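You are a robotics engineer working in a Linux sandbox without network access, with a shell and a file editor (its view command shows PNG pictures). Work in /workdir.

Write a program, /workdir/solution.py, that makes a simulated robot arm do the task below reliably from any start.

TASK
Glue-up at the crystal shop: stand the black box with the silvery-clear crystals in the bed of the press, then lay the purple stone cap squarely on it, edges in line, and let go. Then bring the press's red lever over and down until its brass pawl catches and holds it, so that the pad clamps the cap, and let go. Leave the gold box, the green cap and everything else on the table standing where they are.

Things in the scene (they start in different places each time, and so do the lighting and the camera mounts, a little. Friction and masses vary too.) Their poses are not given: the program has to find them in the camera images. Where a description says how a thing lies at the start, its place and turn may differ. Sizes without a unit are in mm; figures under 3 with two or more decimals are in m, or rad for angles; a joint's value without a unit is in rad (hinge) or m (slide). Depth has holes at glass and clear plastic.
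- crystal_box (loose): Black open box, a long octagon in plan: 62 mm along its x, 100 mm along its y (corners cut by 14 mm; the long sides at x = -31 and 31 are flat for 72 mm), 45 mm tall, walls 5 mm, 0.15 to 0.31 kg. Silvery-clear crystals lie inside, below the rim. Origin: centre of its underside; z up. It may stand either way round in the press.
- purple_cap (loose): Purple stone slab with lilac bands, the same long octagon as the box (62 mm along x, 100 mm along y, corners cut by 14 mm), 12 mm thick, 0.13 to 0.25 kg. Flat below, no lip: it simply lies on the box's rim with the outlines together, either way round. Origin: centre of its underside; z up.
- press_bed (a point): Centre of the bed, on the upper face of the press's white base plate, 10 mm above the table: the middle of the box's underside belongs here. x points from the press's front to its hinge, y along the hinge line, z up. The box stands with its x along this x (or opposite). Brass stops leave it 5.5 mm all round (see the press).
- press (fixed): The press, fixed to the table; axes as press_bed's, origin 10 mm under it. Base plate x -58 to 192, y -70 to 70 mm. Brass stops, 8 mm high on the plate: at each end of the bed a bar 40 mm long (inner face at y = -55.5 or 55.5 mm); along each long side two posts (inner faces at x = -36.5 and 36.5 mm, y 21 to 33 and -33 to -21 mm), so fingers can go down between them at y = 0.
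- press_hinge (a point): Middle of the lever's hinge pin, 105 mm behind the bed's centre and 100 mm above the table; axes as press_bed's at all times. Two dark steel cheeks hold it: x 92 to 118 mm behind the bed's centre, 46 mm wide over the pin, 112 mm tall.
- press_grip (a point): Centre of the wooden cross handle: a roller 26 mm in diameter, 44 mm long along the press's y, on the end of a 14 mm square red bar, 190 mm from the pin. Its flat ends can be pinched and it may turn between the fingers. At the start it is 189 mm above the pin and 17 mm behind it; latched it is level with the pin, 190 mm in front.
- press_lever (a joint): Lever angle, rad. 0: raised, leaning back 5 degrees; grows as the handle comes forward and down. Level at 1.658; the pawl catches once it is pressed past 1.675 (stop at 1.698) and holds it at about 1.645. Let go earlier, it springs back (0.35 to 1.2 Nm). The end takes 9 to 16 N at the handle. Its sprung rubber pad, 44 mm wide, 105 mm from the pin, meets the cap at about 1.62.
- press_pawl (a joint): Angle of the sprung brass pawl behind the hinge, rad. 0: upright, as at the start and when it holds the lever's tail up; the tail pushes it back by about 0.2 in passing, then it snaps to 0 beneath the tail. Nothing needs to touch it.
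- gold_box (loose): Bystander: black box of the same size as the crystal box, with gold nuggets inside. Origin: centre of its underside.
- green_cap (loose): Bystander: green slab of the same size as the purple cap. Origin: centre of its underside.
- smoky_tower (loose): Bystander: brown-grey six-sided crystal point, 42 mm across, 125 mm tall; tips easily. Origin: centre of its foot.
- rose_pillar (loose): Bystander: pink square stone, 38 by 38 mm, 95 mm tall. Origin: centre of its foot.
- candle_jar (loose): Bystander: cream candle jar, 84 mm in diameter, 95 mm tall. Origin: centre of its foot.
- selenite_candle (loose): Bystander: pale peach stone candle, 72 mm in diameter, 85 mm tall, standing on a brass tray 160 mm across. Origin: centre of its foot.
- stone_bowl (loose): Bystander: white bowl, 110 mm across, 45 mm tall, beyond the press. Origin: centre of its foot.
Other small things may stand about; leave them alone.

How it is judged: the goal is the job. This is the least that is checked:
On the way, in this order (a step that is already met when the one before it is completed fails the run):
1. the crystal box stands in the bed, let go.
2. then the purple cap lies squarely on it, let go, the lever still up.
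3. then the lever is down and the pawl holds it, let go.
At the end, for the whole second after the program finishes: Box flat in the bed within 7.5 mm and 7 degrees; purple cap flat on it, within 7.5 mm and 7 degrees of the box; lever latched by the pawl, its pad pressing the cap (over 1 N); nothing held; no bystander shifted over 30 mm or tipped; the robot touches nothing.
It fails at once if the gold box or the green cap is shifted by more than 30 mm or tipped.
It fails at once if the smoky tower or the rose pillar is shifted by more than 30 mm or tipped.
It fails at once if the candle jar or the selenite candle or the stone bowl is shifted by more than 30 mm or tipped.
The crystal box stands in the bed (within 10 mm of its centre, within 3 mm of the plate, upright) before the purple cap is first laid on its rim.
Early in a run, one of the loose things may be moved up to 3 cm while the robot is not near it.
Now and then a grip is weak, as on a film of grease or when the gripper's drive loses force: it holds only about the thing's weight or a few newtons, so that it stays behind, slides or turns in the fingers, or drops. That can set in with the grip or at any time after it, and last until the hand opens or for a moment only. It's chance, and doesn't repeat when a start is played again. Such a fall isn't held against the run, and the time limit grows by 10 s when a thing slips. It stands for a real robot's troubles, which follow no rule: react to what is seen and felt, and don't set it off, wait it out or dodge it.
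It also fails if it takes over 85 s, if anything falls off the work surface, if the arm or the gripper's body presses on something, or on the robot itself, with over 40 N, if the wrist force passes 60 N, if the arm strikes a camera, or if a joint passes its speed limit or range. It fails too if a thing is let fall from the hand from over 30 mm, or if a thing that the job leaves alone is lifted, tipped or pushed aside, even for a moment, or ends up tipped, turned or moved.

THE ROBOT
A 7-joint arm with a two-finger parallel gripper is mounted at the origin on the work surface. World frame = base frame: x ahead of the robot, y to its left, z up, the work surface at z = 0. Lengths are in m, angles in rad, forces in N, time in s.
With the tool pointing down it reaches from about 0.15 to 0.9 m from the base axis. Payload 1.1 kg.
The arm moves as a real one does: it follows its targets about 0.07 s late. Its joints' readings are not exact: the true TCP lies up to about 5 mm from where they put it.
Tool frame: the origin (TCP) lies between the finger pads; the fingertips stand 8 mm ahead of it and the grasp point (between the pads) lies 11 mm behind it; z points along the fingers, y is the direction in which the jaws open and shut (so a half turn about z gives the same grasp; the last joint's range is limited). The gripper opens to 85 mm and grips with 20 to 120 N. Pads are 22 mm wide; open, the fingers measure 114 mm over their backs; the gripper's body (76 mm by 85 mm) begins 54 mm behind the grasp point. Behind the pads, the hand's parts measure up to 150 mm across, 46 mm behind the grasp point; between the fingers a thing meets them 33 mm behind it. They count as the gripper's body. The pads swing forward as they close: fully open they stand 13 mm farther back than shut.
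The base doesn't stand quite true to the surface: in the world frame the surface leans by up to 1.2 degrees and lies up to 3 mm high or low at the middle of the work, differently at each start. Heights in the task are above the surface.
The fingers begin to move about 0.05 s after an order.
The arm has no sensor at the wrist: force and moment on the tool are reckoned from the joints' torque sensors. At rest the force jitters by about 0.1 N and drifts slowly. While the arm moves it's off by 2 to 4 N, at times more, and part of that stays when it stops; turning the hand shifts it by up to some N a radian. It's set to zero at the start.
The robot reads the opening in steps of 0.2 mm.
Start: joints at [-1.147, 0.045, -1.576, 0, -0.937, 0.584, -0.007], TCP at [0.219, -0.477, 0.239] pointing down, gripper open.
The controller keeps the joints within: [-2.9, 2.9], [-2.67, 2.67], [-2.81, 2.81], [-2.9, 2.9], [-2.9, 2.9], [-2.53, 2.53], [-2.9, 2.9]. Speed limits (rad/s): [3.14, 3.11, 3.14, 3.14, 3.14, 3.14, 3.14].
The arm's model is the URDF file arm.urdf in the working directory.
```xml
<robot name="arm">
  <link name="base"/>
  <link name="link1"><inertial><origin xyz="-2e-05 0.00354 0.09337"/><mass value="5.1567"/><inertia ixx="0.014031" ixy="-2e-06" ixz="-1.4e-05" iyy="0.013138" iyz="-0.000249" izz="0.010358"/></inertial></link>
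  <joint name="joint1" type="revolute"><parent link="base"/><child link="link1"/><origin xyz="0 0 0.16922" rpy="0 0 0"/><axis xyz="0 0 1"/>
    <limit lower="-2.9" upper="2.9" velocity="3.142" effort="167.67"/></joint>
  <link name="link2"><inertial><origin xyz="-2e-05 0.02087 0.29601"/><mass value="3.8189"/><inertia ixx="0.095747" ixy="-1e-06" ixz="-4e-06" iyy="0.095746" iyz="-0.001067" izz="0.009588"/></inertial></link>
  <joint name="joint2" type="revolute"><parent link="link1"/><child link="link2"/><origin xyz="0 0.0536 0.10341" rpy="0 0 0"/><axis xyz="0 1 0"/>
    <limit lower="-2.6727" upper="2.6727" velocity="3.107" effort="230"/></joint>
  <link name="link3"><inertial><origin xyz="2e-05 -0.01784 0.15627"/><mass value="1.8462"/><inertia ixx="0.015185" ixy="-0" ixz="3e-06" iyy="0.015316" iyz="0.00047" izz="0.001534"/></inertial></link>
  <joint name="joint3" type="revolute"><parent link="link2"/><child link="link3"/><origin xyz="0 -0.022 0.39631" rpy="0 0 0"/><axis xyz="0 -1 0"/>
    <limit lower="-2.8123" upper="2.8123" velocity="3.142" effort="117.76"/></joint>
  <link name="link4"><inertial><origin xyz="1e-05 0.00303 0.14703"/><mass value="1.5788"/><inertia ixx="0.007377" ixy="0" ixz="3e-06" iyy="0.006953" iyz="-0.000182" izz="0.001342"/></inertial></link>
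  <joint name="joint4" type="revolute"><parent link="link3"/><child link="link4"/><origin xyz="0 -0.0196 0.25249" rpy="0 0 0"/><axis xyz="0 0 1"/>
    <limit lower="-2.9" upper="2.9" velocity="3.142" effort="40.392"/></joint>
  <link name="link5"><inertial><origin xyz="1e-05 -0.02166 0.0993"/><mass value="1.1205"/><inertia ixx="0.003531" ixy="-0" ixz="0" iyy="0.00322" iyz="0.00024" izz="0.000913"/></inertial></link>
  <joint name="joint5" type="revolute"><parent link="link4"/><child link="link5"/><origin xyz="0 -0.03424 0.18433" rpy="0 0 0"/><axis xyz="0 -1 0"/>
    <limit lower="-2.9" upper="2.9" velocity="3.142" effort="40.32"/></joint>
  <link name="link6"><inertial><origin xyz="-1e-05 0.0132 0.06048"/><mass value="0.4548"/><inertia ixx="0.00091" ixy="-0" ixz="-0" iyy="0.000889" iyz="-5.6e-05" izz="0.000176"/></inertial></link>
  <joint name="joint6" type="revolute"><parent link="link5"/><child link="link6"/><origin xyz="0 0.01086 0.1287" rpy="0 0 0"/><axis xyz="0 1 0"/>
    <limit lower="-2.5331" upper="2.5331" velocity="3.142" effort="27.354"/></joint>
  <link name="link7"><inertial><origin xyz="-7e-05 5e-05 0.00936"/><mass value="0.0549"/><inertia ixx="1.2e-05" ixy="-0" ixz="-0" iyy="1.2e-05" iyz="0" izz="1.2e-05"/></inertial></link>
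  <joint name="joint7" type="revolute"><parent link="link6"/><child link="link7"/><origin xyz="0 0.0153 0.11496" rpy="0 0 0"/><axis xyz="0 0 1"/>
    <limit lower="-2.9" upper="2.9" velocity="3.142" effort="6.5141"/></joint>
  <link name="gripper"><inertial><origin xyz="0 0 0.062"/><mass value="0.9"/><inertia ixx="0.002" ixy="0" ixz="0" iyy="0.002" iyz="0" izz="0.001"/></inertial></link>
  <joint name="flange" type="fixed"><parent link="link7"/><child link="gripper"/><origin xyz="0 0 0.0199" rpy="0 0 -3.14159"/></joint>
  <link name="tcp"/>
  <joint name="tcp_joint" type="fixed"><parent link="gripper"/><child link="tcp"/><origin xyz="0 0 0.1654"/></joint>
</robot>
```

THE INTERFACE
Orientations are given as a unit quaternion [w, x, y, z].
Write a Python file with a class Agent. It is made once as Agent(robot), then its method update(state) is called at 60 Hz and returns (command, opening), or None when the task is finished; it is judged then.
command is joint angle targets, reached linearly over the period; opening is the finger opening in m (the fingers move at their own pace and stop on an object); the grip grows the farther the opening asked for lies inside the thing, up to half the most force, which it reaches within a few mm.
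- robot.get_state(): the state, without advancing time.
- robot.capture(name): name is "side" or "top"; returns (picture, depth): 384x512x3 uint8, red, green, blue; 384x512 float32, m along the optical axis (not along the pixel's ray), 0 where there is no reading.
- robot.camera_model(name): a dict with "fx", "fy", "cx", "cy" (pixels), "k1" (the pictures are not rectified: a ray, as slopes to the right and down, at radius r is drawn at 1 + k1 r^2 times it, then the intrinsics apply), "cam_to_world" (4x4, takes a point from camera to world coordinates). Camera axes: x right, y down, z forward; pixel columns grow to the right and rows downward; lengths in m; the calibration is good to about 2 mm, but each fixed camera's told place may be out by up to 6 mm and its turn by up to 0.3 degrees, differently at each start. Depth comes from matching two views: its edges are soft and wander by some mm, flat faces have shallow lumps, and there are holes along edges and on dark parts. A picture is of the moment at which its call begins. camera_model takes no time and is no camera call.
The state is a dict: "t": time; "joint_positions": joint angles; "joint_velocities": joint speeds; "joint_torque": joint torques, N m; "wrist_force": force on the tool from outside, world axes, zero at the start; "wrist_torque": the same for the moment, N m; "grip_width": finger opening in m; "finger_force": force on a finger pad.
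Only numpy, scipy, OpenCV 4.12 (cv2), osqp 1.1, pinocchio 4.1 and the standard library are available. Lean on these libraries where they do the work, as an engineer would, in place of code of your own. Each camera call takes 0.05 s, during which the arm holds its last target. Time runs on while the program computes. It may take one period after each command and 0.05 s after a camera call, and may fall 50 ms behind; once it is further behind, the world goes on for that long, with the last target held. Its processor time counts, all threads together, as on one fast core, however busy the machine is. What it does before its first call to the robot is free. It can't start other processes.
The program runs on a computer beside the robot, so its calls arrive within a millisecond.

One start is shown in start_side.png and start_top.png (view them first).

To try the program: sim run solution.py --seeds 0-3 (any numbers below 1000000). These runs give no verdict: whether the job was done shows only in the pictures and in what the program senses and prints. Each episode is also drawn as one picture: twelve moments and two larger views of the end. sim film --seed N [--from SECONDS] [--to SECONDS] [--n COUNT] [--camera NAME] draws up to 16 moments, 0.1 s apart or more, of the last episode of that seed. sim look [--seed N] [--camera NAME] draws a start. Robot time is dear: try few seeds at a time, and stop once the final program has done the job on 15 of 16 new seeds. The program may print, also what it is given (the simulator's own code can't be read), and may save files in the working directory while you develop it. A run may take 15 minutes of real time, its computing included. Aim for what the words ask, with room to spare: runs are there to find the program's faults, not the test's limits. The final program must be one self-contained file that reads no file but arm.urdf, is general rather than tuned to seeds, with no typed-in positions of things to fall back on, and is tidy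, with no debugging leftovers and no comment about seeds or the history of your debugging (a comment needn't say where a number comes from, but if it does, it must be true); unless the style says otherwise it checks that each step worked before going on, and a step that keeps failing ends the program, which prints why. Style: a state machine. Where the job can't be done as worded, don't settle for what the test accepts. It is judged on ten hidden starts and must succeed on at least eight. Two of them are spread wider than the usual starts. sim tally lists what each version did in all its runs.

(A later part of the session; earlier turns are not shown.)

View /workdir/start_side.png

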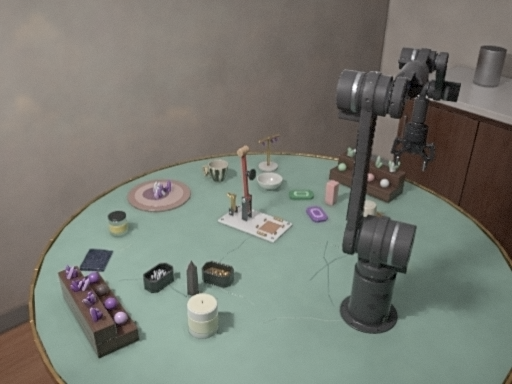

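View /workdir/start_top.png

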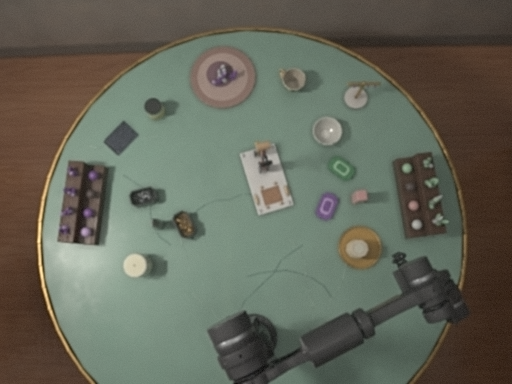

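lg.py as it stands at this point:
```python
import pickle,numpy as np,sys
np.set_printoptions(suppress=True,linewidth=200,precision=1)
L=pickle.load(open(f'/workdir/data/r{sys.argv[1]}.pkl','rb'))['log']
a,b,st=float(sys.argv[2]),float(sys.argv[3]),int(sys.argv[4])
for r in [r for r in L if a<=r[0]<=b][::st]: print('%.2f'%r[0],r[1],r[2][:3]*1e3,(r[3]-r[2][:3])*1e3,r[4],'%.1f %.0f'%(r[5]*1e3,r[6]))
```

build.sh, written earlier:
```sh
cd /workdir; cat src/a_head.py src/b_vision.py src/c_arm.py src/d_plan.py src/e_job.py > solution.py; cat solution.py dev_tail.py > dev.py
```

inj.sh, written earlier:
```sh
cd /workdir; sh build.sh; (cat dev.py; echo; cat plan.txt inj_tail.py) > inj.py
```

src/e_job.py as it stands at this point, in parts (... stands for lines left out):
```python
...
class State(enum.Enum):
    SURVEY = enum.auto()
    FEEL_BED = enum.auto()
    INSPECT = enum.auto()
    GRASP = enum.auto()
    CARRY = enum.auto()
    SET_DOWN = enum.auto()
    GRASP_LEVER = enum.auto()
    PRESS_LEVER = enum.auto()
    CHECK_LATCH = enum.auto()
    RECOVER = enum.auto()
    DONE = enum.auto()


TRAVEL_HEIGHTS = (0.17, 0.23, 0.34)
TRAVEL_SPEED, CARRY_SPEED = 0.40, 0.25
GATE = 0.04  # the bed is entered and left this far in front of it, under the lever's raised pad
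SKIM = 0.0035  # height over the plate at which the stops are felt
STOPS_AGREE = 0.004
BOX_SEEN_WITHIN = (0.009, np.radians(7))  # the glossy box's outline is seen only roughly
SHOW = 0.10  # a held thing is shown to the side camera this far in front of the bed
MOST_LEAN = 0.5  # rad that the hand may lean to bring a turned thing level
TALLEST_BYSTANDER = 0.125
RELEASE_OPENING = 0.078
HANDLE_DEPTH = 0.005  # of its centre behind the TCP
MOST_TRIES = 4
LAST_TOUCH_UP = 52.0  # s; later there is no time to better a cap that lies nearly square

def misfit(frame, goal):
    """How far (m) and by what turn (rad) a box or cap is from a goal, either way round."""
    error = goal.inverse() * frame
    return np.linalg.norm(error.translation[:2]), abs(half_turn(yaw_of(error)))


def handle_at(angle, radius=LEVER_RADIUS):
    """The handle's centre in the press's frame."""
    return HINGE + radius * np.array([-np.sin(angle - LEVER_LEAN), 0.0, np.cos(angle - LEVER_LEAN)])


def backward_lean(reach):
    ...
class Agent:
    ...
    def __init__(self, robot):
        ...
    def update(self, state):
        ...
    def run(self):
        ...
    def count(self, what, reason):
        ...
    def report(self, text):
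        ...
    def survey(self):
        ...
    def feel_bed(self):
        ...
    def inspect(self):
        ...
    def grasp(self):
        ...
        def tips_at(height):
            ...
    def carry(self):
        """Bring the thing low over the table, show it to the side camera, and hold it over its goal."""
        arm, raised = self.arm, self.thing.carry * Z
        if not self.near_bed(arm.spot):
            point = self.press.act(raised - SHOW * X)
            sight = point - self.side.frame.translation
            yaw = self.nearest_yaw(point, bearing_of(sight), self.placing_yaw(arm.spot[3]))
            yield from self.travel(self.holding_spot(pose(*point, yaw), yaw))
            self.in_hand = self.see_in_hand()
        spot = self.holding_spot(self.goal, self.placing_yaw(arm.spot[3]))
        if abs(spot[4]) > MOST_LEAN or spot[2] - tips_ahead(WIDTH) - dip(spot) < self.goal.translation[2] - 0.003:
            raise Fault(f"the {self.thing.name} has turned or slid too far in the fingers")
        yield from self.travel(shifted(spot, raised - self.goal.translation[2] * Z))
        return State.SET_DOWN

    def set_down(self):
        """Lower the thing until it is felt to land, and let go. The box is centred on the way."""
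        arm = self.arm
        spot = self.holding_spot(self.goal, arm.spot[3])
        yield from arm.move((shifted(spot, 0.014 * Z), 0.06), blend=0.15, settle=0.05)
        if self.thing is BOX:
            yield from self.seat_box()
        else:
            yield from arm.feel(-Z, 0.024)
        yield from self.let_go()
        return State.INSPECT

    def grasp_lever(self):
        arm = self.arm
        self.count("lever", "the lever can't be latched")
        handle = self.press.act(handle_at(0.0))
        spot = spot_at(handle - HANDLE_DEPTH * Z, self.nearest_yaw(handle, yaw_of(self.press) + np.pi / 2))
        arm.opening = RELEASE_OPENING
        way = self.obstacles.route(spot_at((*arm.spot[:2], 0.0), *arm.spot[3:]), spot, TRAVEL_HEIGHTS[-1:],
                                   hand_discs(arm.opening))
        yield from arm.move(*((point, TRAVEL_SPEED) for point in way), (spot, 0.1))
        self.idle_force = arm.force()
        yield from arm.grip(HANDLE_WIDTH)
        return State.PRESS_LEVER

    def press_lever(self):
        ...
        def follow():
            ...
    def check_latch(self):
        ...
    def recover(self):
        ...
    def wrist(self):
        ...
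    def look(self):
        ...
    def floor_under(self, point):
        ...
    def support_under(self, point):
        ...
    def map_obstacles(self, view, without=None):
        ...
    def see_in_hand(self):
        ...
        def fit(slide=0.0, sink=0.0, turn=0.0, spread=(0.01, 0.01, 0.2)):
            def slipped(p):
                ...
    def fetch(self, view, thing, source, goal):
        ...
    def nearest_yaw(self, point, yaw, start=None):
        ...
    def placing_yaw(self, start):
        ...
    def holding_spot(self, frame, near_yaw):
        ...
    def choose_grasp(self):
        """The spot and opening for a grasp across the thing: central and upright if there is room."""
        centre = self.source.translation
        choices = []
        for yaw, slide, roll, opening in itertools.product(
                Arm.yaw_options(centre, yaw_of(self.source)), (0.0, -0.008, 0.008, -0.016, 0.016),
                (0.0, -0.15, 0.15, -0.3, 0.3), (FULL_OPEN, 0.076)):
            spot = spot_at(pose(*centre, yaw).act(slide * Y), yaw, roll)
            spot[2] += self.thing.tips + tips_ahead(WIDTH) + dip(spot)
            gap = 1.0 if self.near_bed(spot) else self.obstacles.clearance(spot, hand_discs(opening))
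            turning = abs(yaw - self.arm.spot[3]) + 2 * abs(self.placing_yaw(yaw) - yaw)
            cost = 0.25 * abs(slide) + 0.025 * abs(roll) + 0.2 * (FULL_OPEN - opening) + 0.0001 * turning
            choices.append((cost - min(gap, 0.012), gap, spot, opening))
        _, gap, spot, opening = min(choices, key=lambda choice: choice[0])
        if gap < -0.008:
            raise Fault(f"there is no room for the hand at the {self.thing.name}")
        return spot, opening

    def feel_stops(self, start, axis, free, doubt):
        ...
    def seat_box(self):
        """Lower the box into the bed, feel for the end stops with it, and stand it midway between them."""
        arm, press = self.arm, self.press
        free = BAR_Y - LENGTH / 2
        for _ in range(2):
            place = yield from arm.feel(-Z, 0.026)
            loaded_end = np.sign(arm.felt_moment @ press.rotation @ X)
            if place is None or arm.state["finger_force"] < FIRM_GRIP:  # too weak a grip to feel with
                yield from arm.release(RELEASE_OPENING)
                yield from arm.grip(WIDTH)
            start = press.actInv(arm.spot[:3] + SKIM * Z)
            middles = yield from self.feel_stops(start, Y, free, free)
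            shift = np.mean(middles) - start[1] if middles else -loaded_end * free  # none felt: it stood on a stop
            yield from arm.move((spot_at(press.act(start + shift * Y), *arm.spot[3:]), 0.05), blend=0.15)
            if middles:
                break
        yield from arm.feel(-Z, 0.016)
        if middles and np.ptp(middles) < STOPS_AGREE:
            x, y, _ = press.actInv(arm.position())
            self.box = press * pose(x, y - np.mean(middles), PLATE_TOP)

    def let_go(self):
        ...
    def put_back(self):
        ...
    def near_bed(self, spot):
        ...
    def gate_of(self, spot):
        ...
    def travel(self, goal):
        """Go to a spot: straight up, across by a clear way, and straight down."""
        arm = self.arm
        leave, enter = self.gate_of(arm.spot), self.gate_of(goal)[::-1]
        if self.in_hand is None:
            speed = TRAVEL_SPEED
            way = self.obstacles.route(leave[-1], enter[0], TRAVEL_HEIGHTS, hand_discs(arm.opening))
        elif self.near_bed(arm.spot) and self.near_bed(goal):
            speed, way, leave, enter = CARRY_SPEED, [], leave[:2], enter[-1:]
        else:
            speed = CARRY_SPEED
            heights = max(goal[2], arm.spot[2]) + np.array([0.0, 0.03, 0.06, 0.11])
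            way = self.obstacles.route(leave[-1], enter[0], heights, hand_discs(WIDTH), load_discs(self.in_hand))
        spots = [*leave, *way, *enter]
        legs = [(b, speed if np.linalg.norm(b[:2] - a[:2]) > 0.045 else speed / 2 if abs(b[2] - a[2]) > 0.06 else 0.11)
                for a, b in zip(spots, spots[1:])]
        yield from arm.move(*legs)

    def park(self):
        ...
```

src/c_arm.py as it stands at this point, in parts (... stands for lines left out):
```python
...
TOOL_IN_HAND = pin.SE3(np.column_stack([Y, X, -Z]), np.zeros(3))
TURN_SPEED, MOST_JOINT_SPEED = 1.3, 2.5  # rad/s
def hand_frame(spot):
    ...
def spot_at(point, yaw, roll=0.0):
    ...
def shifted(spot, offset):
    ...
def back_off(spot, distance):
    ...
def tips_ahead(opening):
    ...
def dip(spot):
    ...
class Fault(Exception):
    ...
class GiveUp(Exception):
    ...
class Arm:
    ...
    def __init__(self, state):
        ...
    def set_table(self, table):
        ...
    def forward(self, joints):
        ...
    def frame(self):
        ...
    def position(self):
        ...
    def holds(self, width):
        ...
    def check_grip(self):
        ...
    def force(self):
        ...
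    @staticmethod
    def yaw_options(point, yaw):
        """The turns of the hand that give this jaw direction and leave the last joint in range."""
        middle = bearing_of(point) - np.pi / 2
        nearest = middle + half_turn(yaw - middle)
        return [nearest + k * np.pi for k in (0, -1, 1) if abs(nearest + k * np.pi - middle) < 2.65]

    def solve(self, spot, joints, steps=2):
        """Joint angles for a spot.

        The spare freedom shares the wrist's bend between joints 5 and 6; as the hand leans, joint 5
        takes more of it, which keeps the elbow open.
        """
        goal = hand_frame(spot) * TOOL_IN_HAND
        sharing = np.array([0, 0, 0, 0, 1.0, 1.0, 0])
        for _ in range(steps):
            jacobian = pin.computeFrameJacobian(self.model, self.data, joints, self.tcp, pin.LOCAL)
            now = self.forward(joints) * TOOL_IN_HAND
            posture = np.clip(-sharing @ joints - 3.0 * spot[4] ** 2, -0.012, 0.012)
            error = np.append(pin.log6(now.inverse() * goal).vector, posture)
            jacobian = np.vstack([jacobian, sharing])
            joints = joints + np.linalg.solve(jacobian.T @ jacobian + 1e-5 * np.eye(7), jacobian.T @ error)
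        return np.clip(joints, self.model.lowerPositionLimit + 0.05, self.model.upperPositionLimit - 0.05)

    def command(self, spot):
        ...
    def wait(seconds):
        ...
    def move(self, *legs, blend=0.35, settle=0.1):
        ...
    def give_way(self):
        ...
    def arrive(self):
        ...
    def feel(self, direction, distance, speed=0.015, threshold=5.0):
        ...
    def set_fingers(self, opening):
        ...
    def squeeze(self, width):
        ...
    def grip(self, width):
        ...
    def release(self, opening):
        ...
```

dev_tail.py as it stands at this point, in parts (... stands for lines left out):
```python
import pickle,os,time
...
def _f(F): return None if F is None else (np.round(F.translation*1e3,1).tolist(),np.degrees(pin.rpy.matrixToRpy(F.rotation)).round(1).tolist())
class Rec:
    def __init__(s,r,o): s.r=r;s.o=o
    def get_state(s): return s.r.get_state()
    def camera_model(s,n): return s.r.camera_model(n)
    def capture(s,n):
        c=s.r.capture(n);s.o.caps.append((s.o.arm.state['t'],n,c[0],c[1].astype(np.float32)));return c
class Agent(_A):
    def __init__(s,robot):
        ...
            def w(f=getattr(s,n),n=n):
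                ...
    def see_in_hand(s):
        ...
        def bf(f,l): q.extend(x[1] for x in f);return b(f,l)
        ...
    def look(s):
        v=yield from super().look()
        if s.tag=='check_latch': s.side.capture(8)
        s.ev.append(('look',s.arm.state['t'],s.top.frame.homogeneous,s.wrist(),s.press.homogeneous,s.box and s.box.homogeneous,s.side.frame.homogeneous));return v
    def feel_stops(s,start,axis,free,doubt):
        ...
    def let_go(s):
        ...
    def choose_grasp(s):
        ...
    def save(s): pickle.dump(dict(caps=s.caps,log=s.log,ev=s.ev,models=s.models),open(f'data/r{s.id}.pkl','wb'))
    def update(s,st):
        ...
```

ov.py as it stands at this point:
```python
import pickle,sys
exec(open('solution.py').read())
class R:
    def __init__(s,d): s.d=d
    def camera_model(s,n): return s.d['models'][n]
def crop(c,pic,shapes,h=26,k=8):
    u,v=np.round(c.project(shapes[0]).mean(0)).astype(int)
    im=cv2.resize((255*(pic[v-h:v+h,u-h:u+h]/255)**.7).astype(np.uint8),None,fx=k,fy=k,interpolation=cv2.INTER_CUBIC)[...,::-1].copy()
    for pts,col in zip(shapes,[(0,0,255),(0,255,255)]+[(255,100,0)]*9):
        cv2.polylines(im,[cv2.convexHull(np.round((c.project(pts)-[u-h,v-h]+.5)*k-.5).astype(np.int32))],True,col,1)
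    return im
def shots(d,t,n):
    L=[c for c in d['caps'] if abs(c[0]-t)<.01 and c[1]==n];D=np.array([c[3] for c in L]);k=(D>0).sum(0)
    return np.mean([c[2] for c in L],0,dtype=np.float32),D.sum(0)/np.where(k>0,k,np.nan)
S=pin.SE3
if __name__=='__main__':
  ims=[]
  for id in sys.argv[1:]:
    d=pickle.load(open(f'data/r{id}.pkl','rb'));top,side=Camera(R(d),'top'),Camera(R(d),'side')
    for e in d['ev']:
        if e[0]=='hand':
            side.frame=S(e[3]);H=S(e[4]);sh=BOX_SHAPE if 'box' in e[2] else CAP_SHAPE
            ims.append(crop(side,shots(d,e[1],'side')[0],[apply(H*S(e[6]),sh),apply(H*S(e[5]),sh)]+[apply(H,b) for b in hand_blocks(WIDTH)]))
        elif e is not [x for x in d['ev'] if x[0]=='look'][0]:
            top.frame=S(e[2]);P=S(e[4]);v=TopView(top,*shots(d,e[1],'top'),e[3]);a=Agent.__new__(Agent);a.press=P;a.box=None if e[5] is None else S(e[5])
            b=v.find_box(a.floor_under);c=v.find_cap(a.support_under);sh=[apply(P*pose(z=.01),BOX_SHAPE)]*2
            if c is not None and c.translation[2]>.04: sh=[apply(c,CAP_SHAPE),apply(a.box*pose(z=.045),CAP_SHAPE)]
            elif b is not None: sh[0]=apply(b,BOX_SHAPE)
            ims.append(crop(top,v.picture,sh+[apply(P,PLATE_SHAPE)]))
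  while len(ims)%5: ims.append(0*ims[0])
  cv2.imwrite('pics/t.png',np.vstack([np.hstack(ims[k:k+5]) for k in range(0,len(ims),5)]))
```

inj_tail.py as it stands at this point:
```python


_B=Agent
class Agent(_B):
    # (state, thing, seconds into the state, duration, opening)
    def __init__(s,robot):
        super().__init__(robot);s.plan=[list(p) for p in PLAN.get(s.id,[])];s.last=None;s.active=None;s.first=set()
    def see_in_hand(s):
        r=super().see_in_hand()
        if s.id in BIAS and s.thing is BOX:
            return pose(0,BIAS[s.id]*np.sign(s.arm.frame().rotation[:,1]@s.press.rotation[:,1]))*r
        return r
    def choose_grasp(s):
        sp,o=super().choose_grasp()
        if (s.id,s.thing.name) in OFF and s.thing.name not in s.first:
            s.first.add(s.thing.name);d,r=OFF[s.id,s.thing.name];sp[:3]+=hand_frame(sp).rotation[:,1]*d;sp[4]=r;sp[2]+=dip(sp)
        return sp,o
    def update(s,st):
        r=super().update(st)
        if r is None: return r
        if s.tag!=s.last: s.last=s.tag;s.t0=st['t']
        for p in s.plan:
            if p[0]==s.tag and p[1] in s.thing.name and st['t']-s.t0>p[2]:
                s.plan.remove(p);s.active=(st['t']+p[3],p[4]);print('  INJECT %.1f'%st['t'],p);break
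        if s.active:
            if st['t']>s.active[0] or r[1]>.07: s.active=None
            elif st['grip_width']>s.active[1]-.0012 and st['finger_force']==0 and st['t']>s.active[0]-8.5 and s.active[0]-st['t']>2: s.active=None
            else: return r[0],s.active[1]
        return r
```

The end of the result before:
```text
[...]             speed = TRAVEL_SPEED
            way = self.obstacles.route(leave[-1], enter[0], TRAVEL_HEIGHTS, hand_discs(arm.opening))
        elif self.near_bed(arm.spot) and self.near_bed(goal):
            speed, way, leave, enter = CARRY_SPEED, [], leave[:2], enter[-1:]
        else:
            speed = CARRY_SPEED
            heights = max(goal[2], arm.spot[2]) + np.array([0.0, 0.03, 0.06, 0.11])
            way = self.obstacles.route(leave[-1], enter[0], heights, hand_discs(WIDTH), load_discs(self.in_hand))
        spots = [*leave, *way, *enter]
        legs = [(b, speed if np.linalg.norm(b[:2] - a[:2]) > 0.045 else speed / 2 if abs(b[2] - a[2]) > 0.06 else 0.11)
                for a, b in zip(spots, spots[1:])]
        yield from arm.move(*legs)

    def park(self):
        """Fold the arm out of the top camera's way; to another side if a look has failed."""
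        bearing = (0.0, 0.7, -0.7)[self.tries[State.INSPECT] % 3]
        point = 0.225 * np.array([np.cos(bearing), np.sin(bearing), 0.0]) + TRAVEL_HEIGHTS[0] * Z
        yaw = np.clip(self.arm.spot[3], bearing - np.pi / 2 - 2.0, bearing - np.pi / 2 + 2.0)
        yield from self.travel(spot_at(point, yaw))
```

```bash
cd /workdir; python3 - <<'E'
s=open('src/e_job.py').read()
s=s.replace('''        arm, raised = self.arm, self.thing.carry * Z
        if not self.near_bed(arm.spot):
            point''','''        arm, raised = self.arm, self.thing.carry * Z
        shown = None
        if not self.near_bed(arm.spot):
            point''')
s=s.replace('''            yield from self.travel(self.holding_spot(pose(*point, yaw), yaw))
            self.in_hand = self.see_in_hand()
''','''            yield from self.travel(self.holding_spot(pose(*point, yaw), yaw))
            self.in_hand = self.see_in_hand()
            shown = self.holding_spot(pose(*point, yaw), yaw)
''')
s=s.replace('''        yield from self.travel(shifted(spot, raised''','''        if shown is not None and abs(shown[4] - arm.spot[4]) > 0.05:  # level it before it nears the press
            yield from arm.move((shown, 0.1))
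        yield from self.travel(shifted(spot, raised''')
s=s.replace('''        arm = self.arm
        spot = self.holding_spot(self.source,''','''        arm = self.arm
        arm.held = None  # carry on however it shifts
        spot = self.holding_spot(self.source,''')
s=s.replace('''            gap = 1.0 if self.near_bed(spot) else self.obstacles.clearance(spot, hand_discs(opening))
''','''            in_bed = self.near_bed(spot) and self.press.actInv(spot[:3])[0] < 0.015  # the hand fits there
            gap = 1.0 if in_bed else self.obstacles.clearance(spot, hand_discs(opening))
''')
s=s.replace("0.2 * (FULL_OPEN - opening)","0.5 * (FULL_OPEN - opening)").replace("(FULL_OPEN, 0.076)","(FULL_OPEN, 0.077)").replace("cost - min(gap, 0.012), gap","cost - min(gap, 0.015) - 2 * min(gap, 0.005), gap")
s=s.replace("def handle_at(angle, radius=LEVER_RADIUS)","def handle_at(angle)").replace("HINGE + radius *","HINGE + LEVER_RADIUS *")
s=s.replace("self.obstacles.route(spot_at((*arm.spot[:2], 0.0), *arm.spot[3:]), spot, TRAVEL_HEIGHTS[-1:],\n                                   hand_discs(arm.opening))","self.obstacles.route(arm.spot, spot, TRAVEL_HEIGHTS[-1:], hand_discs(arm.opening))")
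s=s.replace('''        legs = [(b, speed if np.linalg.norm(b[:2] - a[:2]) > 0.045 else speed / 2 if abs(b[2] - a[2]) > 0.06 else 0.11)
                for a, b in zip(spots, spots[1:])]
        yield from arm.move(*legs)
''','''
        def pace(start, end):
            if np.linalg.norm(end[:2] - start[:2]) > GATE + 0.005:
                return speed
            return speed / 2 if abs(end[2] - start[2]) > 0.06 else CLOSE_SPEED

        yield from arm.move(*((end, pace(start, end)) for start, end in zip(spots, spots[1:])))
''').replace("TRAVEL_SPEED, CARRY_SPEED = 0.40, 0.25","TRAVEL_SPEED, CARRY_SPEED, CLOSE_SPEED = 0.40, 0.25, 0.11")
open('src/e_job.py','w').write(s)
s=open('src/c_arm.py').read()
s=s.replace("def solve(self, spot, joints, steps=2)","def solve(self, spot, joints)").replace("for _ in range(steps):","for _ in range(2):")
open('src/c_arm.py','w').write(s)
s=open('dev_tail.py').read()
s=s.replace("s.o.caps.append((s.o.arm.state['t'],n,c[0],c[1].astype(np.float32)))","len(s.o.caps)<55 and s.o.caps.append((s.o.arm.state['t'],n,c[0],c[1].astype(np.float16)))").replace("s.side.capture(8)","s.side.capture(2)")
open('dev_tail.py','w').write(s)
s=open('ov.py').read().replace("D=np.array([c[3] for c in L])","D=np.array([c[3] for c in L],float)");open('ov.py','w').write(s)
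s=open('inj_tail.py').read()
s=s.replace("    def update(s,st):","""    def carry(s):
        if (s.id,s.thing.name) in OFF and ('lie',s.thing.name) not in s.first:
            s.first.add(('lie',s.thing.name));s.in_hand=pose(0,0,s.in_hand.translation[2])
        return (yield from super().carry())
    def update(s,st):""")
open('inj_tail.py','w').write(s)
E
sh build.sh
for i in $(seq 200 223); do sim look --seed $i --camera top; done | awk '{print $2}' > looks.txt
python3 - <<'E'
import cv2,numpy as np
A=[cv2.imread(l.strip()) for l in open('/workdir/looks.txt')];print(A[0].shape)
A=[a[70:320,70:450] for a in A]
cv2.imwrite('/workdir/pics/t.png',np.vstack([np.hstack(A[k:k+4]) for k in range(0,24,4)]))
E
```

View /workdir/pics/t.png

```text
(384, 512, 3)
```

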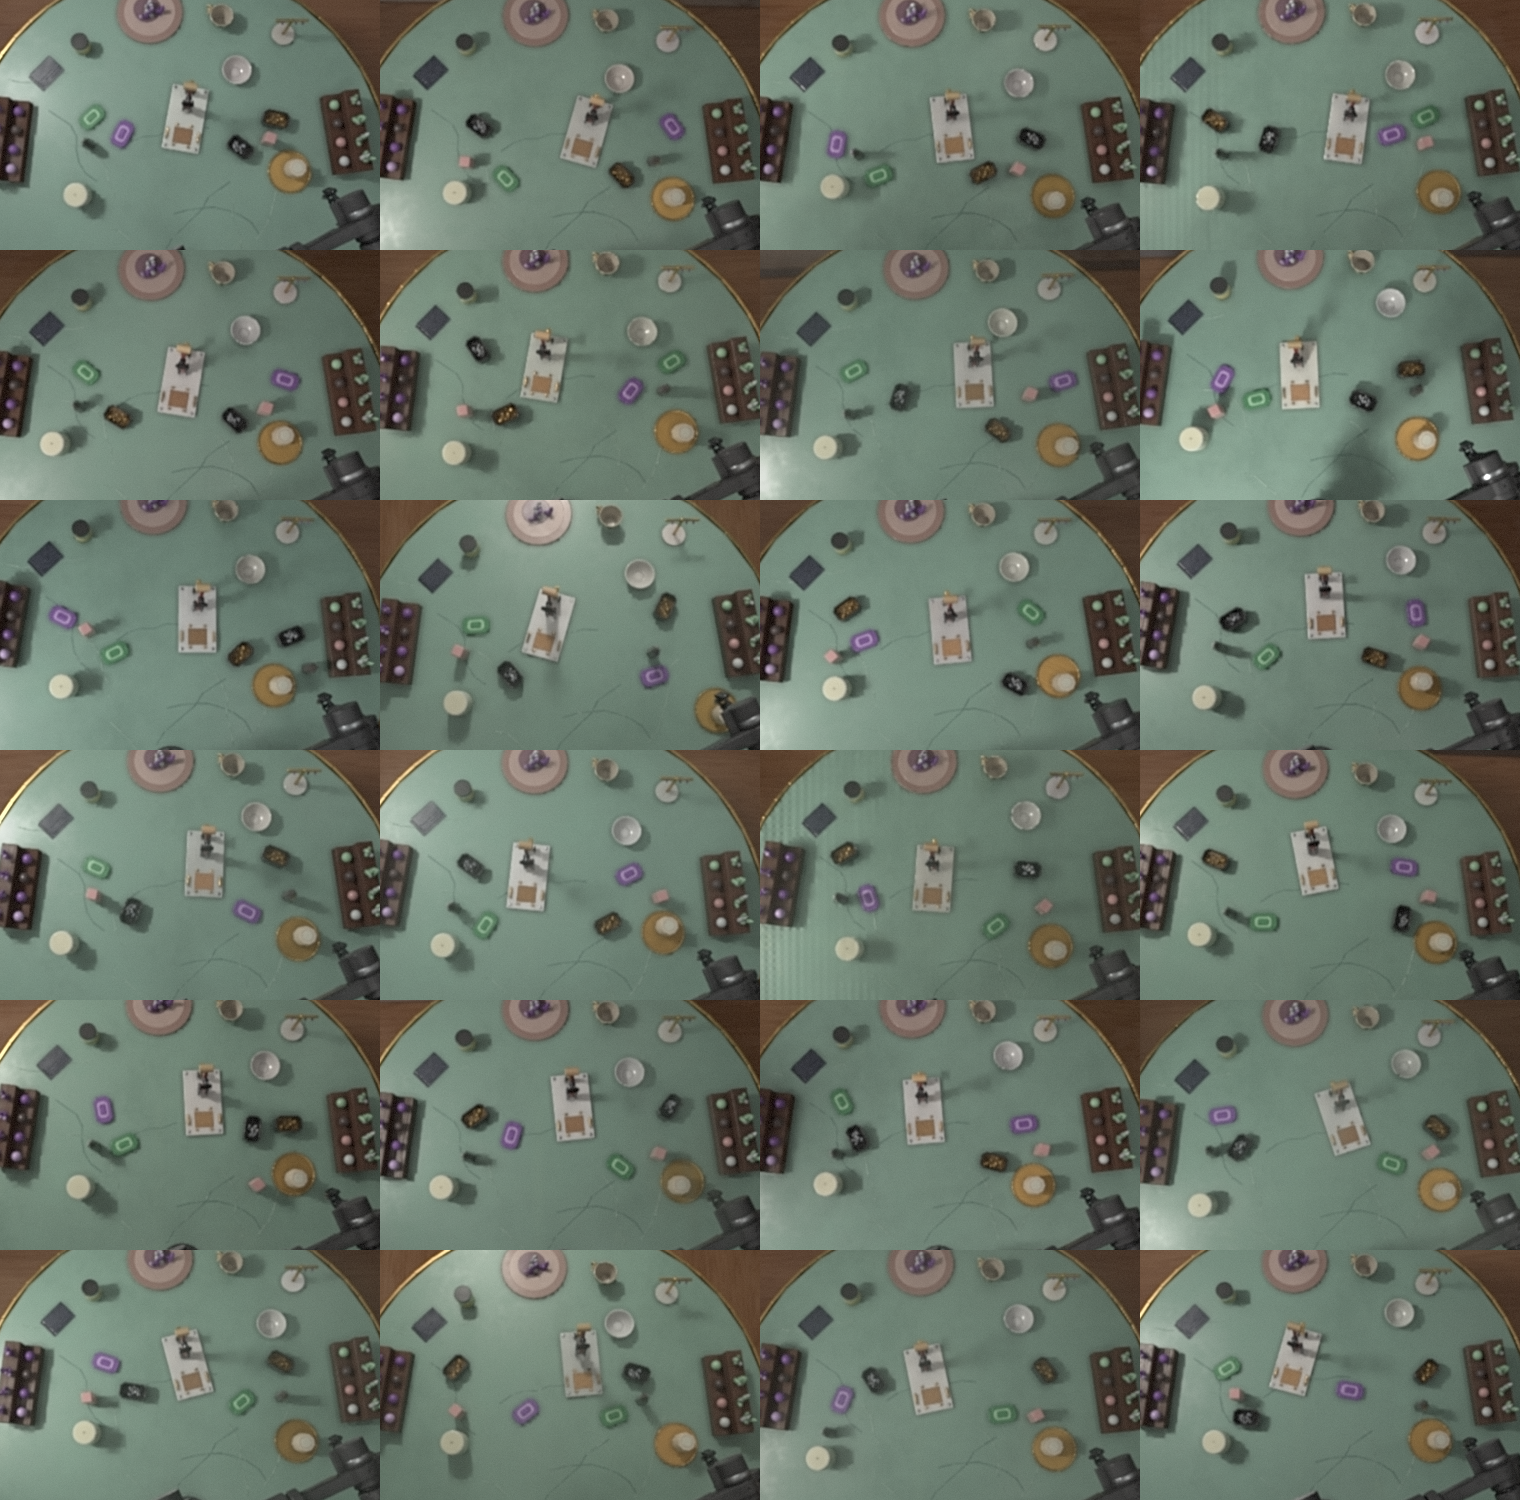

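```bash
cd /workdir; cat > plan.txt <<'E'
PLAN={'2291':[('carry','box',1.0,9,.06195)]}
BIAS={'4780':-.005}
OFF={('9764','purple cap'):(.0,.3),('9764','crystal box'):(.0,-.3),('4920','purple cap'):(.0,.7)}
E
sh inj.sh; sim run inj.py --seeds 0,2,4,5
```

```text
seed 0: ran (57.05 s, 0.95 s of it while the program computed)
  peaks (forces smoothed over 0.04 s; joint_speed as a share of its limit): {'wrist_N': 30.61, 'joint_speed': 0.46}
  printed:
    id 2291
      10.5 felt table ([-8.3, -4.6, 1.6], [0.7, 0.0, 0.0]) press ([555.3, -42.4, 0.0], [0.0, 0.0, -0.0])
      grasp slide 0 roll 0.00 open 85 gap 90
      17.1 grasped ([509.6, 163.1, 0.0], [0.0, -0.0, 157.9]) 0.06125 60
      INJECT 18.1 ['carry', 'box', 1.0, 9, 0.06195]
      in hand ([0.0, 0.0, -20.3], [0.0, -0.0, 0.0]) -> ([0.0, 0.9, -20.3], [0.0, -0.0, 0.0]) q 0.98 0.98
      box was off by [2.8 2.8]
      let go at ([-0.1, -2.8, 9.6], [-0.0, -0.1, 180.0])
      grasp slide 0 roll 0.00 open 85 gap 54
      34.5 grasped ([558.6, 425.5, -0.4], [0.0, -0.0, 146.3]) 0.06027 64
      in hand ([0.0, 0.0, -4.3], [0.0, -0.0, 0.0]) -> ([0.0, -2.2, -4.3], [-0.0, -0.0, 0.0]) q 1.00 1.00
      let go at ([-0.0, 0.1, 55.6], [0.0, 0.0, -0.0])
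     43.0 s  the cap lies on the box, seen 1.3 mm and 0.3 deg off
     55.5 s  the job is done
seed 2: ran (57.93 s, 0.78 s of it while the program computed)
  peaks (forces smoothed over 0.04 s; joint_speed as a share of its limit): {'wrist_N': 27.22, 'joint_speed': 0.54}
  printed:
    id 9764
      10.6 felt table ([-11.3, -4.3, -4.4], [0.8, -0.3, 0.0]) press ([443.8, 61.6, 0.0], [0.0, 0.0, -14.0])
      grasp slide 0 roll 0.00 open 85 gap 18
      17.1 grasped ([556.1, 292.1, 0.0], [0.0, -0.0, 9.0]) 0.06125 61
      in hand ([0.0, 0.0, -22.5], [0.0, -0.0, 0.0]) -> ([0.0, 6.8, -26.4], [15.8, -0.0, 0.0]) q 0.43 0.74
      box was off by [0.7 0.9]
      let go at ([0.5, -1.4, 5.8], [0.1, 0.0, -180.0])
      grasp slide 0 roll 0.00 open 85 gap 48
      34.7 grasped ([539.8, -301.3, -0.9], [0.0, -0.0, 53.3]) 0.060024999999999995 64
      in hand ([0.0, 0.0, -7.2], [0.0, -0.0, 0.0]) -> ([0.0, -1.6, -9.4], [-14.1, -0.0, 0.0]) q 0.35 0.88
      let go at ([0.8, -0.8, 54.3], [0.0, 0.0, 180.0])
     43.8 s  the cap lies on the box, seen 0.6 mm and 0.3 deg off
     56.4 s  the job is done
seed 4: ran (72.18 s, 1.25 s of it while the program computed)
  peaks (forces smoothed over 0.04 s; joint_speed as a share of its limit): {'wrist_N': 29.14, 'joint_speed': 0.44}
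  printed:
    id 4920
      11.1 felt table ([1.1, -2.6, 9.2], [-0.3, 0.8, 0.0]) press ([534.5, 32.9, 0.0], [0.0, 0.0, -14.8])
      grasp slide 0 roll 0.00 open 85 gap 45
      18.0 grasped ([558.0, 328.0, 0.0], [0.0, -0.0, 72.9]) 0.06125 61
      in hand ([0.0, 0.0, -20.3], [0.0, -0.0, 0.0]) -> ([0.0, 4.8, -20.4], [0.0, -0.0, 0.0]) q 0.85 0.85
      box was off by [3.5 3.7]
      let go at ([0.9, -3.3, 8.3], [-0.0, 0.1, 180.0])
      grasp slide 0 roll 0.00 open 85 gap 31
      34.5 grasped ([491.5, -274.4, -0.9], [0.0, -0.0, 12.9]) 0.059535 64
      in hand ([0.0, 0.0, -8.7], [0.0, -0.0, 0.0]) -> ([0.0, -7.1, -8.6], [-38.9, -0.0, 0.0]) q 0.08 0.88
     36.9 s  CARRY: the purple cap has turned or slid too far in the fingers
      let go at ([38.3, -307.7, 1.1], [-10.1, 0.0, -152.1])
      grasp slide 0 roll 0.00 open 85 gap 27
      50.1 grasped ([492.3, -278.1, -0.4], [0.0, -0.0, 13.2]) 0.06027 64
      in hand ([0.0, 0.0, -4.3], [0.0, -0.0, 0.0]) -> ([0.0, -1.6, -4.5], [0.0, -0.0, 0.0]) q 0.91 0.91
      let go at ([0.9, 0.2, 55.6], [0.0, -0.0, 180.0])
     58.0 s  the cap lies on the box, seen 2.0 mm and 1.5 deg off
     70.6 s  the job is done
seed 5: ran (73.78 s, 1.02 s of it while the program computed)
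  peaks (forces smoothed over 0.04 s; joint_speed as a share of its limit): {'wrist_N': 27.85, 'joint_speed': 0.47}
  printed:
    id 4780
      11.0 felt table ([-2.6, -3.4, -1.7], [1.1, 0.1, 0.0]) press ([528.2, 8.0, 0.0], [0.0, 0.0, -7.7])
      grasp slide 0 roll 0.00 open 85 gap 63
      18.0 grasped ([631.8, -330.0, 0.0], [0.0, -0.0, 126.0]) 0.06125 61
      in hand ([0.0, 0.0, -20.3], [0.0, -0.0, 0.0]) -> ([0.0, 0.2, -20.4], [-0.0, -0.0, 0.0]) q 0.93 0.93
      box was off by []
      box was off by []
      let go at ([0.7, 0.1, 15.9], [-0.0, 0.1, 180.0])
      grasp slide 0 roll 0.00 open 85 gap 2
      38.0 grasped ([527.4, 12.6, 10.0], [0.0, -0.0, 169.0]) 0.061495 60
      box was off by [5.1]
      let go at ([1.2, -4.9, 9.4], [-0.0, 0.1, -180.0])
      grasp slide 0 roll 0.00 open 85 gap 48
      51.8 grasped ([427.6, 247.5, -0.2], [0.0, -0.0, 170.1]) 0.06027 64
      in hand ([0.0, 0.0, -4.3], [0.0, -0.0, 0.0]) -> ([0.0, 1.9, -4.2], [-0.0, -0.0, 0.0]) q 0.93 0.93
      let go at ([1.3, -0.0, 55.7], [0.0, -0.0, 180.0])
     59.2 s  the cap lies on the box, seen 4.1 mm and 0.7 deg off
     72.2 s  the job is done
seed 0 drawn, picture: /workdir/pics/film_31_0.png
seed 2 drawn, picture: /workdir/pics/film_31_2.png
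seed 4 drawn, picture: /workdir/pics/film_31_4.png
seed 5 drawn, picture: /workdir/pics/film_31_5.png
4 run
```

```bash
cd /workdir; python3 lg.py 4780 22 31 9; python3 ov.py 4780 9764 4920
```

View /workdir/pics/t.png

```text
22.01 carry [528.6  13.2  65.4] [-1.2  0.7 -0.2] [ 3.4 -1.1 -1.9] 61.2 65
22.16 carry [528.9  13.1  65.4] [ 0.3  0.1 -0.4] [ 2.7 -0.6 -1.9] 61.2 65
22.31 set_down [528.9  13.1  65. ] [ 0.   0.1 -0.1] [ 2.9 -0.6 -1.9] 61.2 65
22.46 set_down [528.9  13.1  57.4] [-0.3  0.1  6.6] [ 2.4 -0.8 -1.2] 61.2 65
22.61 set_down [528.9  13.1  48.4] [ 1.2 -0.1  7.1] [ 1.3 -0.3 -1.2] 61.2 65
22.76 set_down [528.9  13.1  44.4] [-0.4 -0.4  1. ] [ 2.7 -0.1 -2. ] 61.2 65
22.91 set_down [528.9  13.1  43.7] [-0.5 -0.4  0.1] [ 2.4 -0.1 -1.2] 61.2 65
23.06 set_down [528.9  13.1  41.5] [ 0.6 -0.5  1.9] [ 2.6 -0.2 -1.8] 61.2 65
23.21 set_down [528.9  13.1  39.2] [ 0.1 -0.5  1.5] [ 2.5 -0.6 -1.4] 61.2 65
23.36 set_down [528.9  13.1  37. ] [ 0.  -0.6  1.3] [ 2.  -0.4 -0.6] 61.2 65
23.51 set_down [528.9  13.1  36.8] [ 0.2 -0.7 -0.6] [ 0.7 -1.6  8. ] 61.2 66
23.66 set_down [528.9  13.1  37.5] [ 0.2 -0.7 -1.3] [ 0.5 -1.5  8.2] 61.2 66
23.81 set_down [528.9  13.1  40.3] [ 0.3 -0.5 -3.8] [ 1.6 -1.   0.7] 61.2 65
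23.96 set_down [528.9  13.1  40.3] [-0.8 -0.4 -3.4] [ 1.7 -1.4 -1.5] 61.2 65
24.11 set_down [528.9  13.1  40.3] [-1.2 -0.1 -2.3] [ 1.6 -1.7 -1.7] 61.2 65
24.26 set_down [528.9  13.2  40.3] [-1.3 -0.  -1.5] [ 1.5 -2.1 -1.7] 61.2 65
24.41 set_down [529.3  16.2  40.3] [-0.8 -2.  -0.5] [ 0.9 -1.7 -2. ] 61.2 65
24.56 set_down [529.8  19.9  40.3] [-0.1 -1.8  0.4] [ 1.  -1.7 -2.5] 61.2 65
24.71 set_down [530.3  23.7  40.3] [ 0.2 -1.7  1.1] [ 1.1 -1.9 -2.2] 61.2 65
24.86 set_down [530.8  27.4  40.3] [ 0.5 -1.7  1.8] [ 2.3 -2.3 -2.8] 61.2 65
25.01 set_down [530.4  24.9  40.3] [1.1 3.5 1.4] [ 2.2 -1.4 -2.7] 61.2 65
25.16 set_down [528.9  13.1  40.3] [2.9 6.  1.3] [ 3.  -2.5 -2.2] 61.2 65
25.31 set_down [528.7  11.7  40.3] [1.4 1.3 0.1] [ 2.5 -1.4 -2.5] 61.2 65
25.46 set_down [528.2   8.   40.3] [ 0.1  2.5 -1. ] [ 2.3 -0.8 -2.5] 61.2 65
25.61 set_down [527.7   4.3  40.3] [-0.2  2.2 -0.6] [ 1.9 -0.6 -1.7] 61.2 65
25.76 set_down [527.2   0.5  40.3] [-0.2  2.  -0.2] [ 2.  -0.6 -1.4] 61.2 65
25.91 set_down [526.8  -1.9  40.3] [-0.5  0.8 -0.1] [ 1.7 -0.6 -1.7] 61.2 65
26.06 set_down [527.5   3.   40.3] [-1.3 -4.7 -0.1] [ 2.1 -1.2 -1.1] 61.2 65
26.21 set_down [528.5  10.4  40.3] [-2.2 -5.3 -0.2] [ 2.4 -1.8 -1.3] 61.2 65
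26.36 set_down [529.5  17.6  40.3] [-2.5 -4.   0.2] [ 2.6 -1.  -1.7] 61.2 65
26.51 set_down [529.6  18.6  40.3] [-0.6  0.3  0.7] [ 3.1 -0.5 -1.6] 61.2 65
26.66 set_down [529.6  18.6  39.7] [-0.5  0.4  0.8] [ 3.1 -0.6 -1.6] 61.2 65
26.81 set_down [529.6  18.6  37.5] [-0.4  0.4  1.6] [ 2.2  0.2 -1.2] 61.2 65
26.96 set_down [529.6  18.6  35.2] [0.8 0.3 1.9] [ 2.3  0.4 -1.1] 61.2 65
27.11 set_down [529.6  18.6  36.9] [ 1.4  0.3 -0.6] [ 1.8 -0.9  8.1] 61.2 66
27.26 set_down [529.6  18.6  39.6] [ 1.4  0.3 -3.3] [ 1.6 -0.9  8.1] 61.2 66
27.41 set_down [529.6  18.6  40.4] [ 1.   0.3 -3. ] [ 2.7  0.1 -1.6] 61.2 65
27.56 set_down [529.6  18.6  40.4] [-0.   0.4 -2. ] [ 3.1  0.2 -1.8] 61.2 65
27.71 set_down [529.7  19.6  40.4] [-0.3 -0.6 -1.1] [ 2.9 -0.  -2. ] 61.2 65
27.86 set_down [530.2  23.3  40.4] [-0.5 -3.1 -0.4] [ 2.5 -1.  -2.4] 61.2 65
28.01 set_down [530.7  27.   40.4] [ 0.  -2.6  0.5] [ 2.8 -1.  -1.7] 61.2 65
28.16 set_down [531.2  30.8  40.4] [ 0.3 -2.1  1.2] [ 1.8 -0.9 -2.7] 61.2 65
28.31 set_down [531.6  33.7  40.4] [ 0.7 -1.   1.9] [ 2.7 -1.2 -3. ] 61.2 65
28.46 set_down [530.1  22.   40.4] [ 2.4 10.7  1.6] [ 2.5  0.7 -2.3] 61.2 65
28.61 set_down [529.6  18.5  40.4] [2.2 1.3 0.9] [ 1.9 -0.1 -0.6] 61.2 65
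28.76 set_down [529.2  15.5  40.4] [ 0.8  2.3 -0.4] [ 2.2  1.  -0.6] 61.2 65
28.91 set_down [528.7  11.8  40.4] [-0.2  2.4 -0.9] [ 1.6  0.  -1.2] 61.2 65
29.06 set_down [528.2   8.1  40.4] [-0.2  2.1 -0.4] [ 1.8 -0.5 -1.7] 61.2 65
29.21 set_down [527.7   4.3  40.4] [-0.3  2.  -0.1] [ 2.3 -0.2 -1.6] 61.2 65
29.36 set_down [527.7   4.6  40.4] [-0.8 -1.2 -0.1] [ 1.8 -0.4 -1.3] 61.2 65
29.51 set_down [528.7  11.6  40.4] [-1.7 -5.6 -0.1] [ 1.8 -1.2 -1.3] 61.2 65
29.66 set_down [528.9  13.1  40.4] [-2.  -0.7 -0.2] [ 1.2 -1.2 -1.4] 61.2 65
29.81 set_down [528.9  13.1  39.9] [-1.9 -0.1  0.3] [ 0.6 -1.8 -1. ] 61.2 65
29.96 set_down [528.9  13.1  37.7] [-0.8 -0.2  2. ] [ 1.2 -2.1 -0.5] 61.2 65
30.11 set_down [528.9  13.1  35.5] [ 0.  -0.1  1.8] [ 1.2 -1.1 -0.2] 61.2 65
30.26 set_down [528.9  13.1  36.9] [ 0.6 -0.  -0.6] [ 0.  -0.7  5.8] 61.2 66
30.41 set_down [528.9  13.1  36.9] [ 0.6  0.  -0.6] [ 1.6 -1.2  1.2] 71.5 0
30.56 inspect [528.9  13.1  36.9] [ 0.7  0.  -0.6] [ 2.  -0.9  1.5] 77.9 0
30.71 inspect [528.9  13.1  38.4] [ 0.7  0.  -2.1] [ 1.9 -1.   1.5] 77.9 0
30.86 inspect [528.9  13.1  49.8] [-0.9  0.2 -9.9] [ 2.4 -1.1 -0.4] 77.9 0
```

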